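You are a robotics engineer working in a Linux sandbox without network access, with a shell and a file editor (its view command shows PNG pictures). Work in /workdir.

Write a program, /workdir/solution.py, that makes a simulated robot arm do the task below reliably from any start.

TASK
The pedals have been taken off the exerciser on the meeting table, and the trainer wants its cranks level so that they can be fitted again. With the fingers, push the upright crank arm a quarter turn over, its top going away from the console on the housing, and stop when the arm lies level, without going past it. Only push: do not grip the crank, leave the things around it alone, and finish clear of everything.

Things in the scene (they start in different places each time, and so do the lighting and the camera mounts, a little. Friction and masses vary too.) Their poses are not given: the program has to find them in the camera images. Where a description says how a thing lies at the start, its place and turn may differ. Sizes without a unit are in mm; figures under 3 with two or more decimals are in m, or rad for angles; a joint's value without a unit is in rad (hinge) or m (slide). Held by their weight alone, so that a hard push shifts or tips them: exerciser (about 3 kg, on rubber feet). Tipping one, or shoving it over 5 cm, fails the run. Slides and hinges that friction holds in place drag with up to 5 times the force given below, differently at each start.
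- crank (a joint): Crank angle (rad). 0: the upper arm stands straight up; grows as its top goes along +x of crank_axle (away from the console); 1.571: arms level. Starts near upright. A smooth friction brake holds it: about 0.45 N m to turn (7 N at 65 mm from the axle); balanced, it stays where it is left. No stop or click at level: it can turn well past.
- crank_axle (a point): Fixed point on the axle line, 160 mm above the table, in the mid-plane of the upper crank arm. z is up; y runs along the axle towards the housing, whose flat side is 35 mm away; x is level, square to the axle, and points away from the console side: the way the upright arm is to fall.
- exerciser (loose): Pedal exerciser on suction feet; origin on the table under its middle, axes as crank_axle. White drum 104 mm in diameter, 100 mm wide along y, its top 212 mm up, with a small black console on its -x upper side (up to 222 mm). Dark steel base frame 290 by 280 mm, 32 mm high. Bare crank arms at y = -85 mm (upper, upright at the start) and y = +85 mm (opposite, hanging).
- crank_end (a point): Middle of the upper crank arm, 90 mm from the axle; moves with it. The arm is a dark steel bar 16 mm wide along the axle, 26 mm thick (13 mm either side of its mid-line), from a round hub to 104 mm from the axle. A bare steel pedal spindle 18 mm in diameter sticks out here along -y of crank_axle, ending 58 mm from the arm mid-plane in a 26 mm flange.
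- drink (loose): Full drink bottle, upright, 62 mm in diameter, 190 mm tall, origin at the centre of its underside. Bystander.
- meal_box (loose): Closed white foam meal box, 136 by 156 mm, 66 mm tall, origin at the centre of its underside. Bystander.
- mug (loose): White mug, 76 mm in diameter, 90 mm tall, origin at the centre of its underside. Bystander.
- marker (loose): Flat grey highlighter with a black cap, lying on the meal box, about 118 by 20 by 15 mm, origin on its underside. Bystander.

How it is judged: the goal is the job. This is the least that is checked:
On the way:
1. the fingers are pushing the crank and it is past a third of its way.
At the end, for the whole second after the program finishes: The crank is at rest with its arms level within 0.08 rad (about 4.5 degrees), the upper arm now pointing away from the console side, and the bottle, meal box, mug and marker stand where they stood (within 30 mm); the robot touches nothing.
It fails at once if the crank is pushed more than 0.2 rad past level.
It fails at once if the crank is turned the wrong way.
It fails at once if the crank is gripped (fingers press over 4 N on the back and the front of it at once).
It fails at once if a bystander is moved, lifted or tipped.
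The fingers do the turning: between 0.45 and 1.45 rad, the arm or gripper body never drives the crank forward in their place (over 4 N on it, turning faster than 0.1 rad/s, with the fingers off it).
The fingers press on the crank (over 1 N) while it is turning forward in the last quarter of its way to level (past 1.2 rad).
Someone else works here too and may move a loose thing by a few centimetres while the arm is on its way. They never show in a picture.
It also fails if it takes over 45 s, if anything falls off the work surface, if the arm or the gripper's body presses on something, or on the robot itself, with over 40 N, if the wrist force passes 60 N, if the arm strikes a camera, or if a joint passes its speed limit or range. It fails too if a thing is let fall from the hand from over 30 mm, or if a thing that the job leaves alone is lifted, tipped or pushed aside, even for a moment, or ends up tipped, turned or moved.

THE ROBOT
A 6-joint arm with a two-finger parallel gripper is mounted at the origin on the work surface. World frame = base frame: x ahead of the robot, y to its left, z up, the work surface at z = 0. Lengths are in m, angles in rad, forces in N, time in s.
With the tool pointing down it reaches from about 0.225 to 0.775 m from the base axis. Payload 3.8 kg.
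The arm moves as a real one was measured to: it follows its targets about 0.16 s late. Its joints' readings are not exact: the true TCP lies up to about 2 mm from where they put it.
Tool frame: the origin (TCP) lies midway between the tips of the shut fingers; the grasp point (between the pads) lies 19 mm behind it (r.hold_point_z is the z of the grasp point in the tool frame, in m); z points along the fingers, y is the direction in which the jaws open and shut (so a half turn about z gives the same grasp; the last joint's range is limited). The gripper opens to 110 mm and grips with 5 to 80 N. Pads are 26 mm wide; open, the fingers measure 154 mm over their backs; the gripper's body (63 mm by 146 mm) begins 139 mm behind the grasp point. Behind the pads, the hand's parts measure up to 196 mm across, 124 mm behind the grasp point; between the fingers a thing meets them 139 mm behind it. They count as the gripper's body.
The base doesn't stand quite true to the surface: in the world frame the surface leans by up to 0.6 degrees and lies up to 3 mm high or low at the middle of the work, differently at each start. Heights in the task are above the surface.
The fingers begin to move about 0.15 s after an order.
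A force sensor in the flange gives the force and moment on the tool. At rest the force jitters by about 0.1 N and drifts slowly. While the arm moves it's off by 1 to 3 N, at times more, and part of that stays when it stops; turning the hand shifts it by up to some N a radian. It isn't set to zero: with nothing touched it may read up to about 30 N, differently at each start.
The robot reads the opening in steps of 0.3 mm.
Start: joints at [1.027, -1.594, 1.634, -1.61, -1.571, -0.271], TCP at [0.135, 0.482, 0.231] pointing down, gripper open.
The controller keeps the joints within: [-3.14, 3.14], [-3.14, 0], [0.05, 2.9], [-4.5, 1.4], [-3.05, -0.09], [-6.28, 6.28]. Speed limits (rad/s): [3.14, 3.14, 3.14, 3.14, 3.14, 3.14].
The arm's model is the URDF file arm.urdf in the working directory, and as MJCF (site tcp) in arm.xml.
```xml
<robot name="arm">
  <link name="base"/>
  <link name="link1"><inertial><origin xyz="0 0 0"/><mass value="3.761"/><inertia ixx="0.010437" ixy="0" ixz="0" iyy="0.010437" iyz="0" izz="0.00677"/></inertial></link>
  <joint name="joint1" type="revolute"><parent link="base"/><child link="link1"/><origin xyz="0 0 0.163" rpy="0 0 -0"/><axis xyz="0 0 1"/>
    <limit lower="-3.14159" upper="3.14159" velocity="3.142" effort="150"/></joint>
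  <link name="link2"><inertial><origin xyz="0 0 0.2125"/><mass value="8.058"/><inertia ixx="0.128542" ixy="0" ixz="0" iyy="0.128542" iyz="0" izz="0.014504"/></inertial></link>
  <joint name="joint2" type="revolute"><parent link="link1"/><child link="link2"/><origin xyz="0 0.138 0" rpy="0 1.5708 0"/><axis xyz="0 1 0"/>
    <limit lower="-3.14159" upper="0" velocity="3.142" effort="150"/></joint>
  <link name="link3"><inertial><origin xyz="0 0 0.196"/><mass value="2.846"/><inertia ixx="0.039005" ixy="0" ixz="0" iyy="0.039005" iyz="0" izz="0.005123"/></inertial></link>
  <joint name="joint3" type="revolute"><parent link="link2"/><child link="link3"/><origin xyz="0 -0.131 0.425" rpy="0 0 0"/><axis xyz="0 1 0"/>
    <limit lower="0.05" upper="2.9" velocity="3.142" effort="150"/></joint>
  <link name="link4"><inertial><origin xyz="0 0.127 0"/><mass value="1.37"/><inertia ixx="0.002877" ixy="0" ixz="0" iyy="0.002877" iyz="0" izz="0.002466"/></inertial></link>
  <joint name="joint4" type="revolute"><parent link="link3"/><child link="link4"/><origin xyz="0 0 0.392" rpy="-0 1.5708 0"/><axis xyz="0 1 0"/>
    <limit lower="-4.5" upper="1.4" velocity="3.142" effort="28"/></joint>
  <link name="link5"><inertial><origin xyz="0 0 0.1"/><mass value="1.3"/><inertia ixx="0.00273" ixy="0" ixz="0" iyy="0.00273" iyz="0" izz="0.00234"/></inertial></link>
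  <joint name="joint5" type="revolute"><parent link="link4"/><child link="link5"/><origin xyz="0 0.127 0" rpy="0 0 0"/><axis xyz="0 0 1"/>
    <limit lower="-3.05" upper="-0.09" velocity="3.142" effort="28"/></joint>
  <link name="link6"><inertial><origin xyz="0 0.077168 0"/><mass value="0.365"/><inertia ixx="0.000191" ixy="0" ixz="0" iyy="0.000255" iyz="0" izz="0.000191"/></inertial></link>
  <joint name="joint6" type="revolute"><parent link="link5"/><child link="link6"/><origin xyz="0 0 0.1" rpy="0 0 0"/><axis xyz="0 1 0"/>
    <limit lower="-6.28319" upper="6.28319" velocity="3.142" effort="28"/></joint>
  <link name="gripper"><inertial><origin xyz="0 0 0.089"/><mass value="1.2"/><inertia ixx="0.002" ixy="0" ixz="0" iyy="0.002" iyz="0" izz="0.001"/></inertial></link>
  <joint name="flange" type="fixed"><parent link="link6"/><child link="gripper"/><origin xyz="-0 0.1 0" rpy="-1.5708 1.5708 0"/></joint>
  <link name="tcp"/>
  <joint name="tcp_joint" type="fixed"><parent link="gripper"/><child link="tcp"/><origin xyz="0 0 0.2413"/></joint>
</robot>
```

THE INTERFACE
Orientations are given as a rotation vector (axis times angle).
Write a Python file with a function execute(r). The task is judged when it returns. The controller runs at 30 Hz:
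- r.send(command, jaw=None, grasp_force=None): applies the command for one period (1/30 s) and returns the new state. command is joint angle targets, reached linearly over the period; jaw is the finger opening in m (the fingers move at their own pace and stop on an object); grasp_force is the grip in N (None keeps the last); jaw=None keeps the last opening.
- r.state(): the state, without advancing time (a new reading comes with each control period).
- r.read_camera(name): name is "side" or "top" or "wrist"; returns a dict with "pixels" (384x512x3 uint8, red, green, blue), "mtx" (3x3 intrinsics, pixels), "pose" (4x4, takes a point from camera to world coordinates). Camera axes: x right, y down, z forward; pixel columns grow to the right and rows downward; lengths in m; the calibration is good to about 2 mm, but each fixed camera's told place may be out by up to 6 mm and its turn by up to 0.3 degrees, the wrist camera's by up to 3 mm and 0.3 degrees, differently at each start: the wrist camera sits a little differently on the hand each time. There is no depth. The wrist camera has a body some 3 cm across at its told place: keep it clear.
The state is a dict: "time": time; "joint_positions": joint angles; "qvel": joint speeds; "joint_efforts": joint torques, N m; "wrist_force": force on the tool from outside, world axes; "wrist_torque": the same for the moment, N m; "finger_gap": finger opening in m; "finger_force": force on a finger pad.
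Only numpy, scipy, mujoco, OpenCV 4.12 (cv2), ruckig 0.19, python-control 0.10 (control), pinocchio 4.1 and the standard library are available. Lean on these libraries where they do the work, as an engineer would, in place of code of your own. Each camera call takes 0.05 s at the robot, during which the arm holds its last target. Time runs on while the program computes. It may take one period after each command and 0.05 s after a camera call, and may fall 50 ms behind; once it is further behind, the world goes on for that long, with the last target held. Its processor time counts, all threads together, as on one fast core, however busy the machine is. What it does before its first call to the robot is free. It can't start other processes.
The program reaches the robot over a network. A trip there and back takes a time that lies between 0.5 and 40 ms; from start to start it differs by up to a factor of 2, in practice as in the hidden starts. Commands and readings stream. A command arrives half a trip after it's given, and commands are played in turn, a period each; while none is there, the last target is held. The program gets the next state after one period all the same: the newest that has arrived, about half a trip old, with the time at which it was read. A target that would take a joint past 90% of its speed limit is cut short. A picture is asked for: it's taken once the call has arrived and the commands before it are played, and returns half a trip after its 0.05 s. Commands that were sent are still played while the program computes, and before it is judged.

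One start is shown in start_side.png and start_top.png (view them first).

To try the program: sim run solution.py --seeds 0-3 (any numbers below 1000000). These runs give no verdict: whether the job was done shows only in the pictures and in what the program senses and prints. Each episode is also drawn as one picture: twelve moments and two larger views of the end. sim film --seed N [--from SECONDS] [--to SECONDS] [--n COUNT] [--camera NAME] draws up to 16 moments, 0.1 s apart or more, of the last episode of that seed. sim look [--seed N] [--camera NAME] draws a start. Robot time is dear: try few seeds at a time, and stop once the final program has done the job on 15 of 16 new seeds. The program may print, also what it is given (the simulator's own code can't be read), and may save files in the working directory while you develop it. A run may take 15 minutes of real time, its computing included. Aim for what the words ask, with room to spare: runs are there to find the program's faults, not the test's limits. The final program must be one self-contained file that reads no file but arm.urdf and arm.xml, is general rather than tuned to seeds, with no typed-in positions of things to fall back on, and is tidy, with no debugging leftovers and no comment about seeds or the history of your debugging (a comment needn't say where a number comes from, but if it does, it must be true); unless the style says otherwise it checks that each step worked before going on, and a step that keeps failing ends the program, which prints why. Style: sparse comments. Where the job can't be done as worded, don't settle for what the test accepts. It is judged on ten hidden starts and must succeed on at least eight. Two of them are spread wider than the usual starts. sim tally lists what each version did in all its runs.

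View /workdir/start_side.png

View /workdir/start_top.png

```bash
cd /workdir; ls -la; cat arm.xml; sim --help; nproc
```

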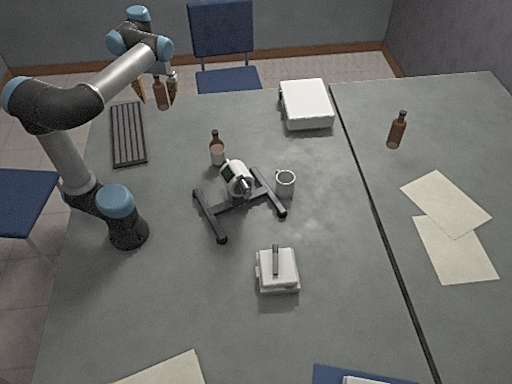

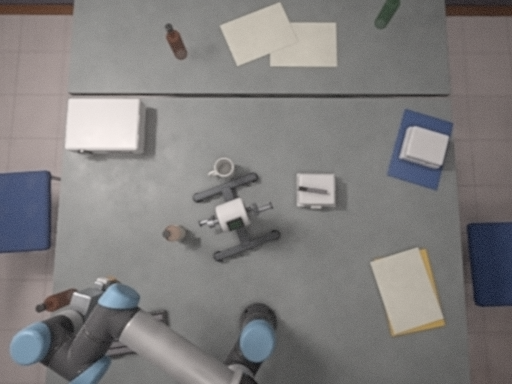

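```text
total 560
drwxr-xr-x  3 agent agent   4096 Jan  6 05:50 .
drwxr-xr-x 23 root  root    4096 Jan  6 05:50 ..
-rw-r--r--  1 agent agent   2853 Jan  1  1970 arm.urdf
-rw-r--r--  1 agent agent   1907 Jan  1  1970 arm.xml
drwxr-xr-x  2 agent agent   4096 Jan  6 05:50 pics
-rw-r--r--  1 agent agent 294422 Jan  1  1970 start_side.png
-rw-r--r--  1 agent agent 257156 Jan  1  1970 start_top.png
<mujoco model="arm">
  <compiler angle="radian" eulerseq="XYZ"/>
  <worldbody>
    <body name="link1" pos="0 0 0.163" euler="0 0 -0">
      <joint name="joint1" axis="0 0 1" range="-3.14159 3.14159" armature="2.93"/>
      <inertial pos="0 0 0" mass="3.761" fullinertia="0.010437 0.010437 0.00677 0 0 0"/>
      <body name="link2" pos="0 0.138 0" euler="0 1.5708 0">
        <joint name="joint2" axis="0 1 0" range="-3.14159 0" armature="2.94"/>
        <inertial pos="0 0 0.2125" mass="8.058" fullinertia="0.128542 0.128542 0.014504 0 0 0"/>
        <body name="link3" pos="0 -0.131 0.425" euler="0 0 0">
          <joint name="joint3" axis="0 1 0" range="0.05 2.9" armature="2.6"/>
          <inertial pos="0 0 0.196" mass="2.846" fullinertia="0.039005 0.039005 0.005123 0 0 0"/>
          <body name="link4" pos="0 0 0.392" euler="-0 1.5708 0">
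            <joint name="joint4" axis="0 1 0" range="-4.5 1.4" armature="0.307"/>
            <inertial pos="0 0.127 0" mass="1.37" fullinertia="0.002877 0.002877 0.002466 0 0 0"/>
            <body name="link5" pos="0 0.127 0" euler="0 0 0">
              <joint name="joint5" axis="0 0 1" range="-3.05 -0.09" armature="0.302"/>
              <inertial pos="0 0 0.1" mass="1.3" fullinertia="0.00273 0.00273 0.00234 0 0 0"/>
              <body name="link6" pos="0 0 0.1" euler="0 0 0">
                <joint name="joint6" axis="0 1 0" range="-6.28319 6.28319" armature="0.292"/>
                <inertial pos="0 0.077168 0" mass="0.365" fullinertia="0.000191 0.000255 0.000191 0 0 0"/>
                <body name="gripper" pos="-0 0.1 0" euler="-1.5708 1.5708 0">
                  <inertial pos="0 0 0.089" mass="1.2" diaginertia="0.002 0.002 0.001"/>
                  <site name="tcp" pos="0 0 0.2413"/>
                </body>
              </body>
            </body>
          </body>
        </body>
      </body>
    </body>
  </worldbody>
</mujoco>usage: sim [-h] {run,look,film,tally} ...

positional arguments:
  {run,look,film,tally}

options:
  -h, --help            show this help message and exit
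4
```

```bash
cd /workdir; sim run --help; sim look --help; sim film --help; sim tally; ls pics; for s in 0 1 2 3 4 5; do sim look --seed $s; done; ls pics; python -c "import matplotlib; print(matplotlib.__version__)"; python --version
```

```text
usage: sim run [-h] [--seeds SEEDS] [--film] program

positional arguments:
  program

options:
  -h, --help     show this help message and exit
  --seeds SEEDS
  --film
usage: sim look [-h] [--seed SEED] [--camera CAMERA]

options:
  -h, --help       show this help message and exit
  --seed SEED
  --camera CAMERA
usage: sim film [-h] [--seed SEED] [--from START] [--to STOP] [--n N]
                [--camera CAMERA]

options:
  -h, --help       show this help message and exit
  --seed SEED
  --from START
  --to STOP
  --n N
  --camera CAMERA
no runs yet
picture: /workdir/pics/look_1.png
picture: /workdir/pics/look_2.png
picture: /workdir/pics/look_3.png
picture: /workdir/pics/look_4.png
picture: /workdir/pics/look_5.png
picture: /workdir/pics/look_6.png
look_1.png
look_2.png
look_3.png
look_4.png
look_5.png
look_6.png
3.11.2
Python 3.13.15
```

View /workdir/pics/look_1.png

View /workdir/pics/look_2.png

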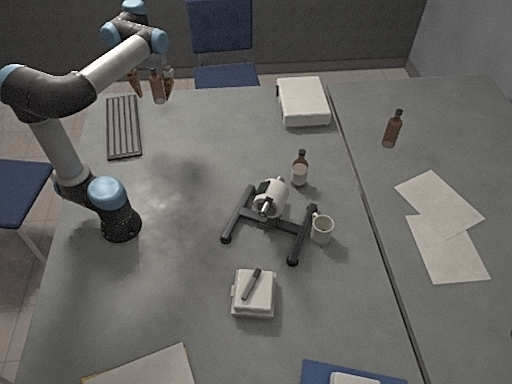

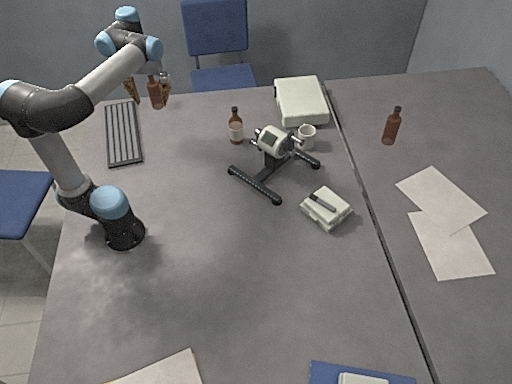

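```bash
cd /workdir; rm pics/*; for s in 0 1 2 3 4 5 6 7 8 9 10 11; do sim look --seed $s --camera top; done; sim look --seed 0 --camera wrist; ls pics; python -c "
import cv2,numpy as np,glob,re
f=sorted(glob.glob('pics/look_*.png'),key=lambda s:int(re.findall(r'\d+',s)[0]))
ims=[cv2.imread(x) for x in f]
print([i.shape for i in ims])
cv2.imwrite('m.png',np.vstack([np.hstack(ims[i:i+4]) for i in (0,4,8)]))
cv2.imwrite('w.png',ims[-1])"
```

View /workdir/m.png

View /workdir/w.png

```text
picture: /workdir/pics/look_7.png
picture: /workdir/pics/look_8.png
picture: /workdir/pics/look_9.png
picture: /workdir/pics/look_10.png
picture: /workdir/pics/look_11.png
picture: /workdir/pics/look_12.png
picture: /workdir/pics/look_13.png
picture: /workdir/pics/look_14.png
picture: /workdir/pics/look_15.png
picture: /workdir/pics/look_16.png
picture: /workdir/pics/look_17.png
picture: /workdir/pics/look_18.png
picture: /workdir/pics/look_19.png
look_10.png
look_11.png
look_12.png
look_13.png
look_14.png
look_15.png
look_16.png
look_17.png
look_18.png
look_19.png
look_7.png
look_8.png
look_9.png
[(384, 512, 3), (384, 512, 3), (384, 512, 3), (384, 512, 3), (384, 512, 3), (384, 512, 3), (384, 512, 3), (384, 512, 3), (384, 512, 3), (384, 512, 3), (384, 512, 3), (384, 512, 3), (384, 512, 3)]
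```

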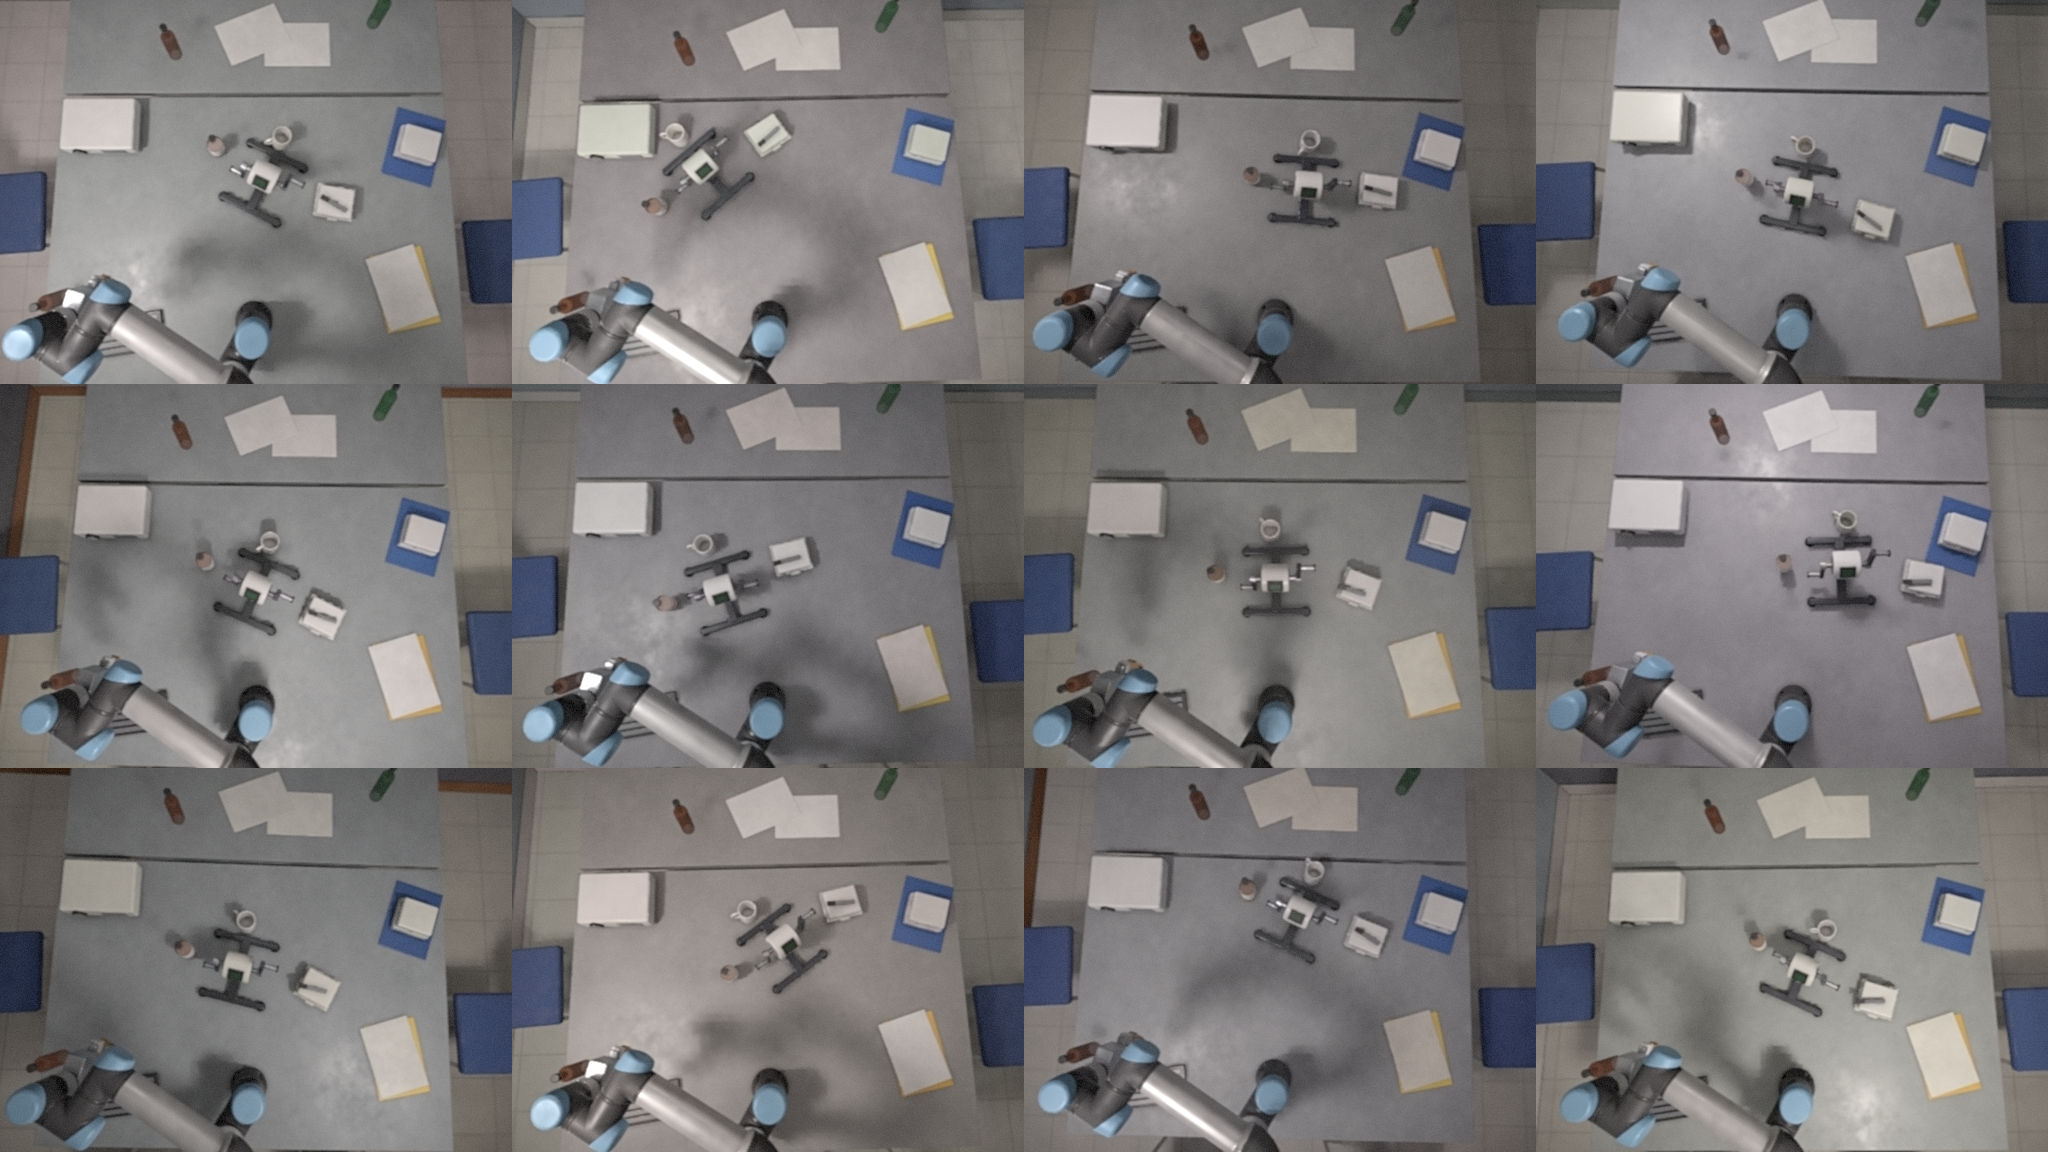

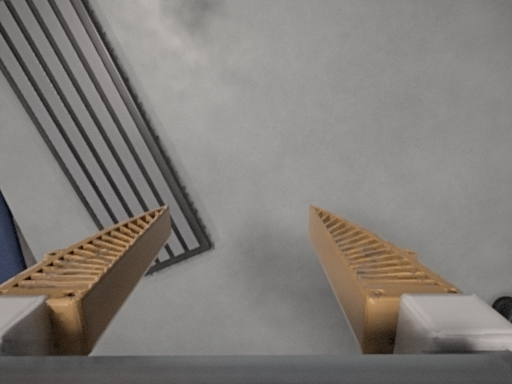

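```bash
cd /workdir; mkdir -p data; cat > cap0.py <<'E'
import numpy as np, mujoco, pickle, time
from scipy.spatial.transform import Rotation as Rot
m=mujoco.MjModel.from_xml_path('arm.xml'); d=mujoco.MjData(m)
def fk(q):
    d.qpos[:]=q; mujoco.mj_kinematics(m,d); T=np.eye(4); T[:3,:3]=d.site_xmat[0].reshape(3,3); T[:3,3]=d.site_xpos[0]; return T
def execute(r):
    np.set_printoptions(precision=4,suppress=True)
    s=r.state(); print(s, r.hold_point_z, [a for a in dir(r) if a[0]!='_'])
    T=fk(s['joint_positions']); print(T)
    out={}
    for n in ('top','side','wrist'):
        c=r.read_camera(n); out[n]=c; print(n,c['mtx'],c['pose'],c.keys())
    print(np.linalg.inv(T)@out['wrist']['pose'])
    for i in range(40): s=r.send(s['joint_positions'] if i==0 else q,jaw=0); q=s['joint_positions'] if i==0 else q
    print(s)
    out['shut']=r.read_camera('wrist')
    pickle.dump(out,open('data/c0.pkl','wb'))
E
sim run cap0.py --seeds 0
```

```text
seed 0: ran (2.87 s)
  peaks (forces smoothed over 0.04 s; joint_speed as a share of its limit): {'wrist_N': 0.03, 'joint_speed': 0.0}
  printed:
    {'time': 0.0, 'joint_positions': array([ 1.0267, -1.5943,  1.6338, -1.6103, -1.5708, -0.2713]), 'qvel': array([ 0.0006, -0.0001, -0.0008, -0.0001, -0.0003,  0.    ]), 'joint_efforts': array([  0.0065, -23.6549, -24.5476,  -2.8045,  -0.0061,   0.0027]), 'wrist_force': array([  6.0048,  10.9276, -18.2646]), 'wrist_torque': array([ 0.4647, -0.0558,  0.1198]), 'finger_force': 0.0, 'finger_gap': 0.11046600000000001} -0.0189 ['MotionError', 'hold_point_z', 'read_camera', 'send', 'state']
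    [[-0.2694 -0.963  -0.      0.1347]
     [-0.963   0.2694 -0.      0.4815]
     [ 0.      0.     -1.      0.2311]
     [ 0.      0.      0.      1.    ]]
    top [[304.2139   0.     257.8514]
     [  0.     304.2139 188.5035]
     [  0.       0.       1.    ]] [[-0.0073 -0.9919  0.1272  0.3746]
     [-1.      0.0077  0.0027 -0.0223]
     [-0.0036 -0.1271 -0.9919  1.2958]
     [ 0.      0.      0.      1.    ]] dict_keys(['pixels', 'mtx', 'pose'])
    side [[401.8542   0.     258.8836]
     [  0.     401.8542 192.8412]
     [  0.       0.       1.    ]] [[ 0.995  -0.0736  0.0672  0.4229]
     [-0.0996 -0.76    0.6422 -0.9375]
     [ 0.0038 -0.6457 -0.7635  1.2576]
     [ 0.      0.      0.      1.    ]] dict_keys(['pixels', 'mtx', 'pose'])
    wrist [[292.0723   0.     254.7308]
     [  0.     292.0723 186.9001]
     [  0.       0.       1.    ]] [[ 0.9628 -0.2624 -0.0646  0.1697]
     [-0.2702 -0.9351 -0.2295  0.5547]
     [-0.0001  0.2384 -0.9712  0.452 ]
     [ 0.      0.      0.      1.    ]] dict_keys(['pixels', 'mtx', 'pose'])
    [[ 0.0008  0.9712  0.2384 -0.0799]
     [-1.      0.0008  0.0003 -0.014 ]
     [ 0.0001 -0.2384  0.9712 -0.2209]
     [ 0.      0.      0.      1.    ]]
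    {'time': 1.5, 'joint_positions': array([ 1.0267, -1.5943,  1.6338, -1.6103, -1.5708, -0.2713]), 'qvel': array([ 0.0007,  0.0004,  0.0003,  0.    ,  0.0002, -0.0003]), 'joint_efforts': array([  0.0039, -23.676 , -24.5513,  -2.8031,  -0.0057,   0.0024]), 'wrist_force': array([  5.8981,  10.9116, -18.3141]), 'wrist_torque': array([ 0.4605, -0.0561,  0.1127]), 'finger_force': 0.0, 'finger_gap': 0.000306}
seed 0 drawn, picture: /workdir/pics/film_1_0.png
1 run
```

```bash
cd /workdir; cat > t1.py <<'E'
import pickle,cv2,numpy as np
o=pickle.load(open('data/c0.pkl','rb'))
def plan(c,z,x0,y0,n,res):
    K=c['mtx'];T=np.linalg.inv(c['pose'])
    H=K@T[:3]@np.array([[res,0,x0],[0,-res,y0],[0,0,z],[0,0,1]])
    return cv2.warpPerspective(c['pixels'],H,(n,n),flags=cv2.INTER_CUBIC|cv2.WARP_INVERSE_MAP)
a=np.hstack([plan(o['top'],z,0.3,0.25,600,0.001) for z in (0.025,0.2)])
b=np.hstack([cv2.resize(o['side']['pixels'][150:300,190:340],(600,600),interpolation=cv2.INTER_CUBIC),cv2.resize(o['shut']['pixels'][100:384,130:414],(600,600),interpolation=cv2.INTER_CUBIC)])
cv2.imwrite('m.png',np.vstack([a,b])[...,::-1])
E
python t1.py
```

View /workdir/m.png

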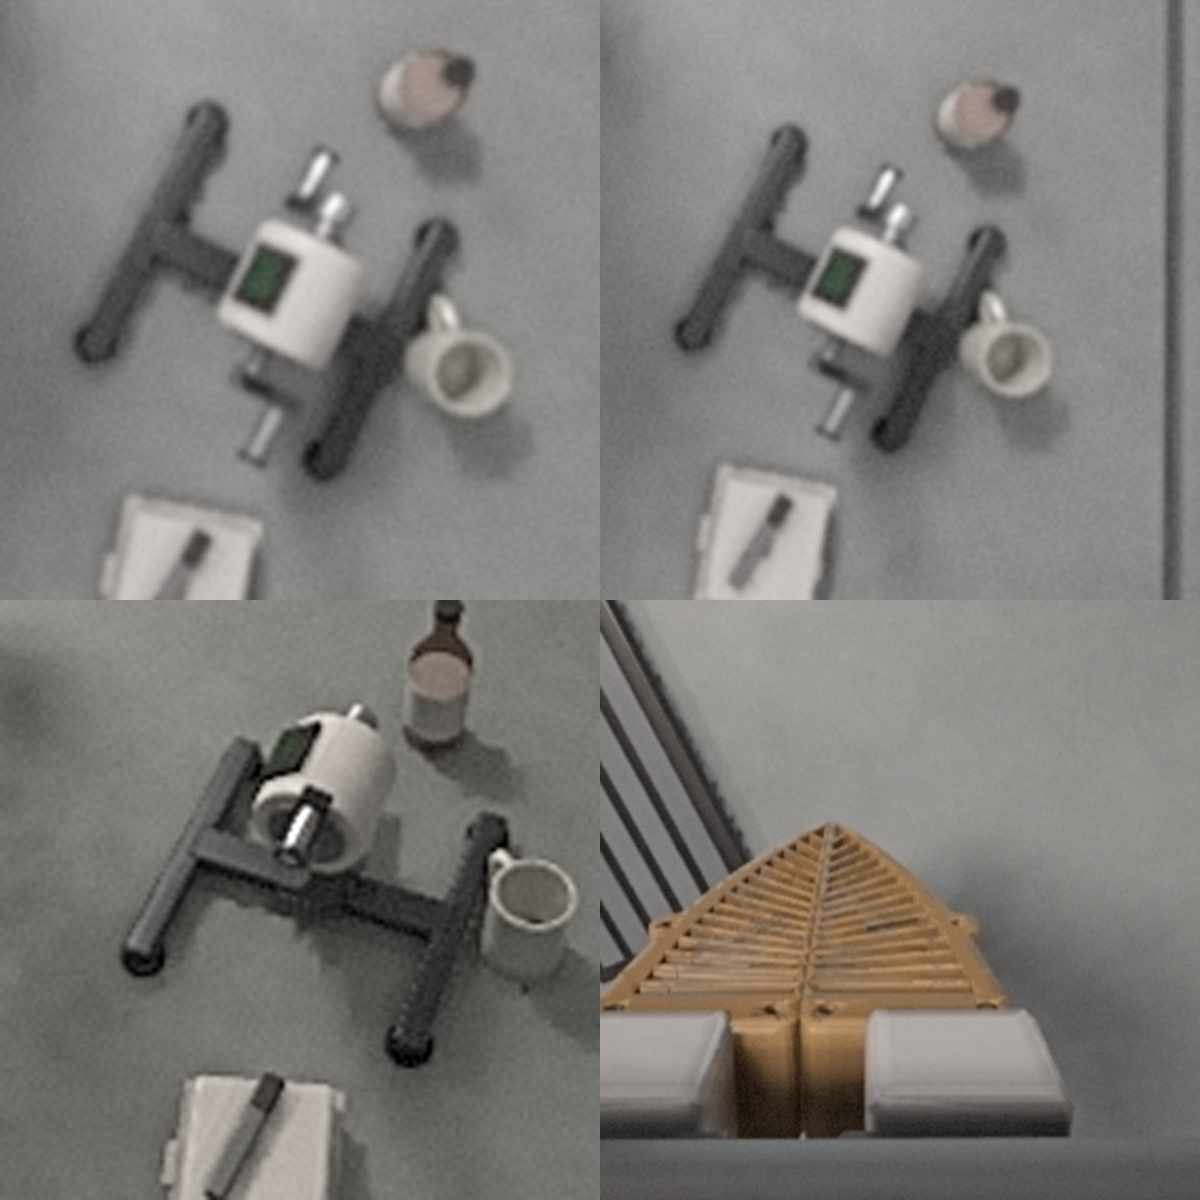

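```bash
cd /workdir; cat > base.py <<'E'
import cv2
import mujoco
import numpy as np
from scipy.spatial.transform import Rotation, Slerp

cv2.setNumThreads(1)
DT = 1 / 30


class Failure(Exception):
    pass


def pose(R=np.eye(3), p=(0, 0, 0)):
    T = np.eye(4)
    T[:3, :3], T[:3, 3] = R, p
    return T


def rot(axis, angle):
    return Rotation.from_euler(axis, angle).as_matrix()


DOWN = np.diag([-1.0, 1.0, -1.0])


class Arm:
    def __init__(self, r):
        self.model = mujoco.MjModel.from_xml_path("arm.xml")
        self.data = mujoco.MjData(self.model)
        self.r = r
        self.state = r.state()
        self.q = np.array(self.state["joint_positions"])

    def fk(self, q):
        self.data.qpos[:] = q
        mujoco.mj_kinematics(self.model, self.data)
        return pose(self.data.site_xmat[0].reshape(3, 3), self.data.site_xpos[0])

    def ik(self, T, q):
        q, J = q.copy(), np.zeros((6, 6))
        lo, hi = self.model.jnt_range.T
        for _ in range(100):
            now = self.fk(q)
            e = np.r_[T[:3, 3] - now[:3, 3], Rotation.from_matrix(T[:3, :3] @ now[:3, :3].T).as_rotvec()]
            if np.abs(e).max() < 1e-5:
                return q
            mujoco.mj_comPos(self.model, self.data)
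            mujoco.mj_jacSite(self.model, self.data, J[:3], J[3:], 0)
            step = J.T @ np.linalg.solve(J @ J.T + 1e-5 * np.eye(6), e)
            q = np.clip(q + step * min(1, 0.3 / np.abs(step).max()), lo + 0.05, hi - 0.05)
        raise Failure("pose out of reach")

    def send(self, q, jaw=None):
        self.q = q
        self.state = self.r.send(q, jaw=jaw)

    def hold(self, seconds, jaw=None):
        for _ in range(round(seconds / DT)):
            self.send(self.q, jaw)

    def move_joints(self, q, speed=1.0):
        q0 = self.q
        n = int(max(0.6, 1.875 * np.abs(q - q0).max() / speed) / DT)
        for s in np.arange(1, n + 1) / n:
            self.send(q0 + (q - q0) * s**3 * (10 - 15 * s + 6 * s * s))


def plan_view(shot, z, corner, n, res):
    P = shot["mtx"] @ np.linalg.inv(shot["pose"])[:3]
    H = P @ np.array([[res, 0, corner[0]], [0, res, corner[1]], [0, 0, z], [0, 0, 1]])
    grey = np.log(shot["pixels"].mean(2, dtype=np.float32) + 10)
    return cv2.warpPerspective(grey, H, (n, n), flags=cv2.INTER_LINEAR | cv2.WARP_INVERSE_MAP, borderMode=cv2.BORDER_REPLICATE)


def find_roughly(shot):
    res, n, half = 0.005, 260, 46
    corner = np.array([-0.15, -0.65])
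    low, high = plan_view(shot, 0.02, corner, n, res), plan_view(shot, 0.2, corner, n, res)
    low = np.clip(low - cv2.medianBlur(np.uint8(low * 40), 41) / np.float32(40), -0.5, 0.05)
    gx, gy = np.meshgrid(*[np.arange(-half, half + 1) * res] * 2)
    best = (-np.inf,)
    for yaw in np.radians(np.arange(-180, 180, 5)):
        x, y = np.cos(yaw) * gx + np.sin(yaw) * gy, np.cos(yaw) * gy - np.sin(yaw) * gx
        def patch(mask):
            return np.float32(mask / mask.sum())
        off = np.abs(np.abs(x) - 0.128)
        bars = (off < 0.013) & (np.abs(y) < 0.14)
        around = (off > 0.022) & (off < 0.04) & (np.abs(y) < 0.165) & (np.abs(y) > 0.04) | (off < 0.03) & (np.abs(np.abs(y) - 0.17) < 0.01)
        drum = (x > -0.005) & (x < 0.04) & (np.abs(y) < 0.04)
        console = (np.abs(x + 0.028) < 0.012) & (np.abs(y) < 0.022)
        a = cv2.matchTemplate(low, patch(around) - patch(bars), cv2.TM_CCORR)
        b = cv2.matchTemplate(high, patch(drum) - patch(console), cv2.TM_CCORR)
        _, score, _, at = cv2.minMaxLoc(a + 0.2 * np.minimum(b, 0.8))
        if score > best[0]:
            best = (score, *(corner + (np.array(at) + half) * res), yaw)
    return best
E
cat > t2.py <<'E'
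from base import *
import pickle,glob,re,time
o=pickle.load(open('data/c0.pkl','rb'))
f=sorted(glob.glob('pics/look_*.png'),key=lambda s:int(re.findall(r'\d+',s)[0]))[:12]
for x in f:
    c=dict(o['top']);c['pixels']=cv2.imread(x)[...,::-1]
    t=time.time();print(np.round(find_roughly(c),3),time.time()-t)
E
python t2.py
```

```text
[ 0.569  0.57  -0.045 -0.524] 0.28423476219177246
[0.51  0.605 0.245 0.698] 0.27685070037841797
[ 0.641  0.53  -0.12  -0.087] 0.2907750606536865
[ 0.572  0.505 -0.04  -0.262] 0.26844239234924316
[ 0.566  0.465 -0.015 -0.436] 0.2867894172668457
[0.601 0.46  0.165 0.262] 0.2819223403930664
[0.507 0.505 0.005 0.   ] 0.2747824192047119
[ 0.541  0.54  -0.22   0.   ] 0.29413795471191406
[ 0.621  0.485  0.06  -0.262] 0.286160945892334
[ 0.643  0.58  -0.075  0.611] 0.28905606269836426
[ 0.451  0.695 -0.09  -0.436] 0.29253578186035156
[ 0.599  0.475 -0.055 -0.436] 0.2914285659790039
```

```bash
cd /workdir; cat base.py > cap1.py; cat >> cap1.py <<'E'

import pickle
def execute(r):
    arm=Arm(r)
    top=r.read_camera('top'); side=r.read_camera('side')
    sc,x,y,yaw=find_roughly(top)
    print(sc,x,y,yaw)
    E=pose(rot('z',yaw),(x,y,0))
    T=arm.fk(arm.q);T[2,3]+=0.2
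    arm.move_joints(arm.ik(T,arm.q))
    out=dict(top=top,side=side,E=E,views=[])
    for tx,ty,dist in ((0,0,0.18),(0.7,0,0.16),(1.1,0,0.14),(0.7,0,0.09),(0,-0.6,0.12),(-0.4,-0.3,0.16)):
        R=rot('x',tx)@rot('y',ty)@DOWN
        p=np.array([0,-0.085,0.22])-R[:,2]*dist+R[:,0]*0.03
        q=arm.q
        if not out['views']: q=q.copy(); q[0]=np.arctan2(y,x)-0.25
        arm.move_joints(arm.ik(E@pose(R,p),q))
        arm.hold(0.5)
        c=r.read_camera('wrist'); c['tcp']=arm.fk(arm.state['joint_positions']); c['side']=r.read_camera('side')
        print(np.round(arm.q,2),arm.state['time'],np.round(arm.state['wrist_force'],1))
        out['views'].append(c)
    pickle.dump(out,open('data/v_%d.pkl'%round(1000*x+100000*abs(yaw)),'wb'))
E
sim run cap1.py --seeds 0-2; ls data
```

```text
seed 0: ran (15.33 s, 0.16 s of it while the program computed)
  peaks (forces smoothed over 0.04 s; joint_speed as a share of its limit): {'wrist_N': 1.81, 'joint_speed': 0.32}
  printed:
    0.5691747665405273 0.57 -0.04500000000000004 -0.5235987755982988
    [-0.47 -1.49  1.08 -1.17 -1.57  0.06] 4.7667 [  9.6   3.1 -19.2]
    [-1.11 -1.53  1.38 -0.99 -1.   -0.71] 6.8167 [ 10.    3.9 -18. ]
    [-1.27 -1.35  1.51 -0.8  -0.86 -1.12] 8.1667 [ 10.5   3.6 -17.3]
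    [-1.03 -1.58  1.58 -1.18 -0.97 -0.63] 9.6833 [ 10.    2.8 -18.5]
    [-0.41 -2.13  2.12 -2.15 -1.63  0.09] 12.1 [ 10.    3.  -15.9]
    [-0.01 -1.63  1.48 -1.51 -2.06  0.43] 13.9167 [  9.8   3.1 -17.5]
seed 1: stopped at 3.82 s: the program stopped with an error, or used up its computing time (3.82 s, 0.12 s of it while the program computed)
  peaks (forces smoothed over 0.04 s; joint_speed as a share of its limit): {'wrist_N': 1.83, 'joint_speed': 0.32}
  printed:
    Traceback (most recent call last):
      File "/workdir/cap1.py", line 114, in execute
        arm.move_joints(arm.ik(E@pose(R,p),q))
                        ~~~~~~^^^^^^^^^^^^^^^
      File "/workdir/cap1.py", line 52, in ik
        raise Failure("pose out of reach")
    program.Failure: pose out of reach
    0.5098804831504822 0.605 0.265 0.6981317007977318
    [ 0.07 -1.03  0.45 -0.99 -1.57 -0.63] 3.7 [ -0.6 -10.4  -4.9]
seed 2: ran (15.79 s, 0.14 s of it while the program computed)
  peaks (forces smoothed over 0.04 s; joint_speed as a share of its limit): {'wrist_N': 2.48, 'joint_speed': 0.32}
  printed:
    0.6373916268348694 0.535 -0.12 -0.08726646259971647
    [-0.64 -1.43  1.01 -1.16 -1.57 -0.55] 5.0583 [ -1.2  -4.4 -15.6]
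    [-1.03 -0.95  0.56 -0.58 -1.18 -1.07] 6.7417 [ -2.6  -4.7 -17. ]
    [-1.11 -0.65  0.37 -0.26 -1.09 -1.3 ] 7.9583 [ -2.   -4.7 -17.6]
    [-0.99 -1.11  0.95 -0.83 -1.16 -1.03] 9.65 [ -2.4  -5.7 -16.6]
    [-1.09 -2.1   2.05 -1.87 -1.07 -0.92] 12.3083 [ -1.4  -5.3 -15.8]
    [-0.39 -1.9   1.78 -1.87 -1.84 -0.42] 14.3667 [ -2.1  -4.3 -16.3]
seed 0 drawn, picture: /workdir/pics/film_4_0.png
seed 1 drawn, picture: /workdir/pics/film_4_1.png
seed 2 drawn, picture: /workdir/pics/film_4_2.png
3 run
c0.pkl
v_52930.pkl
v_9262.pkl
```

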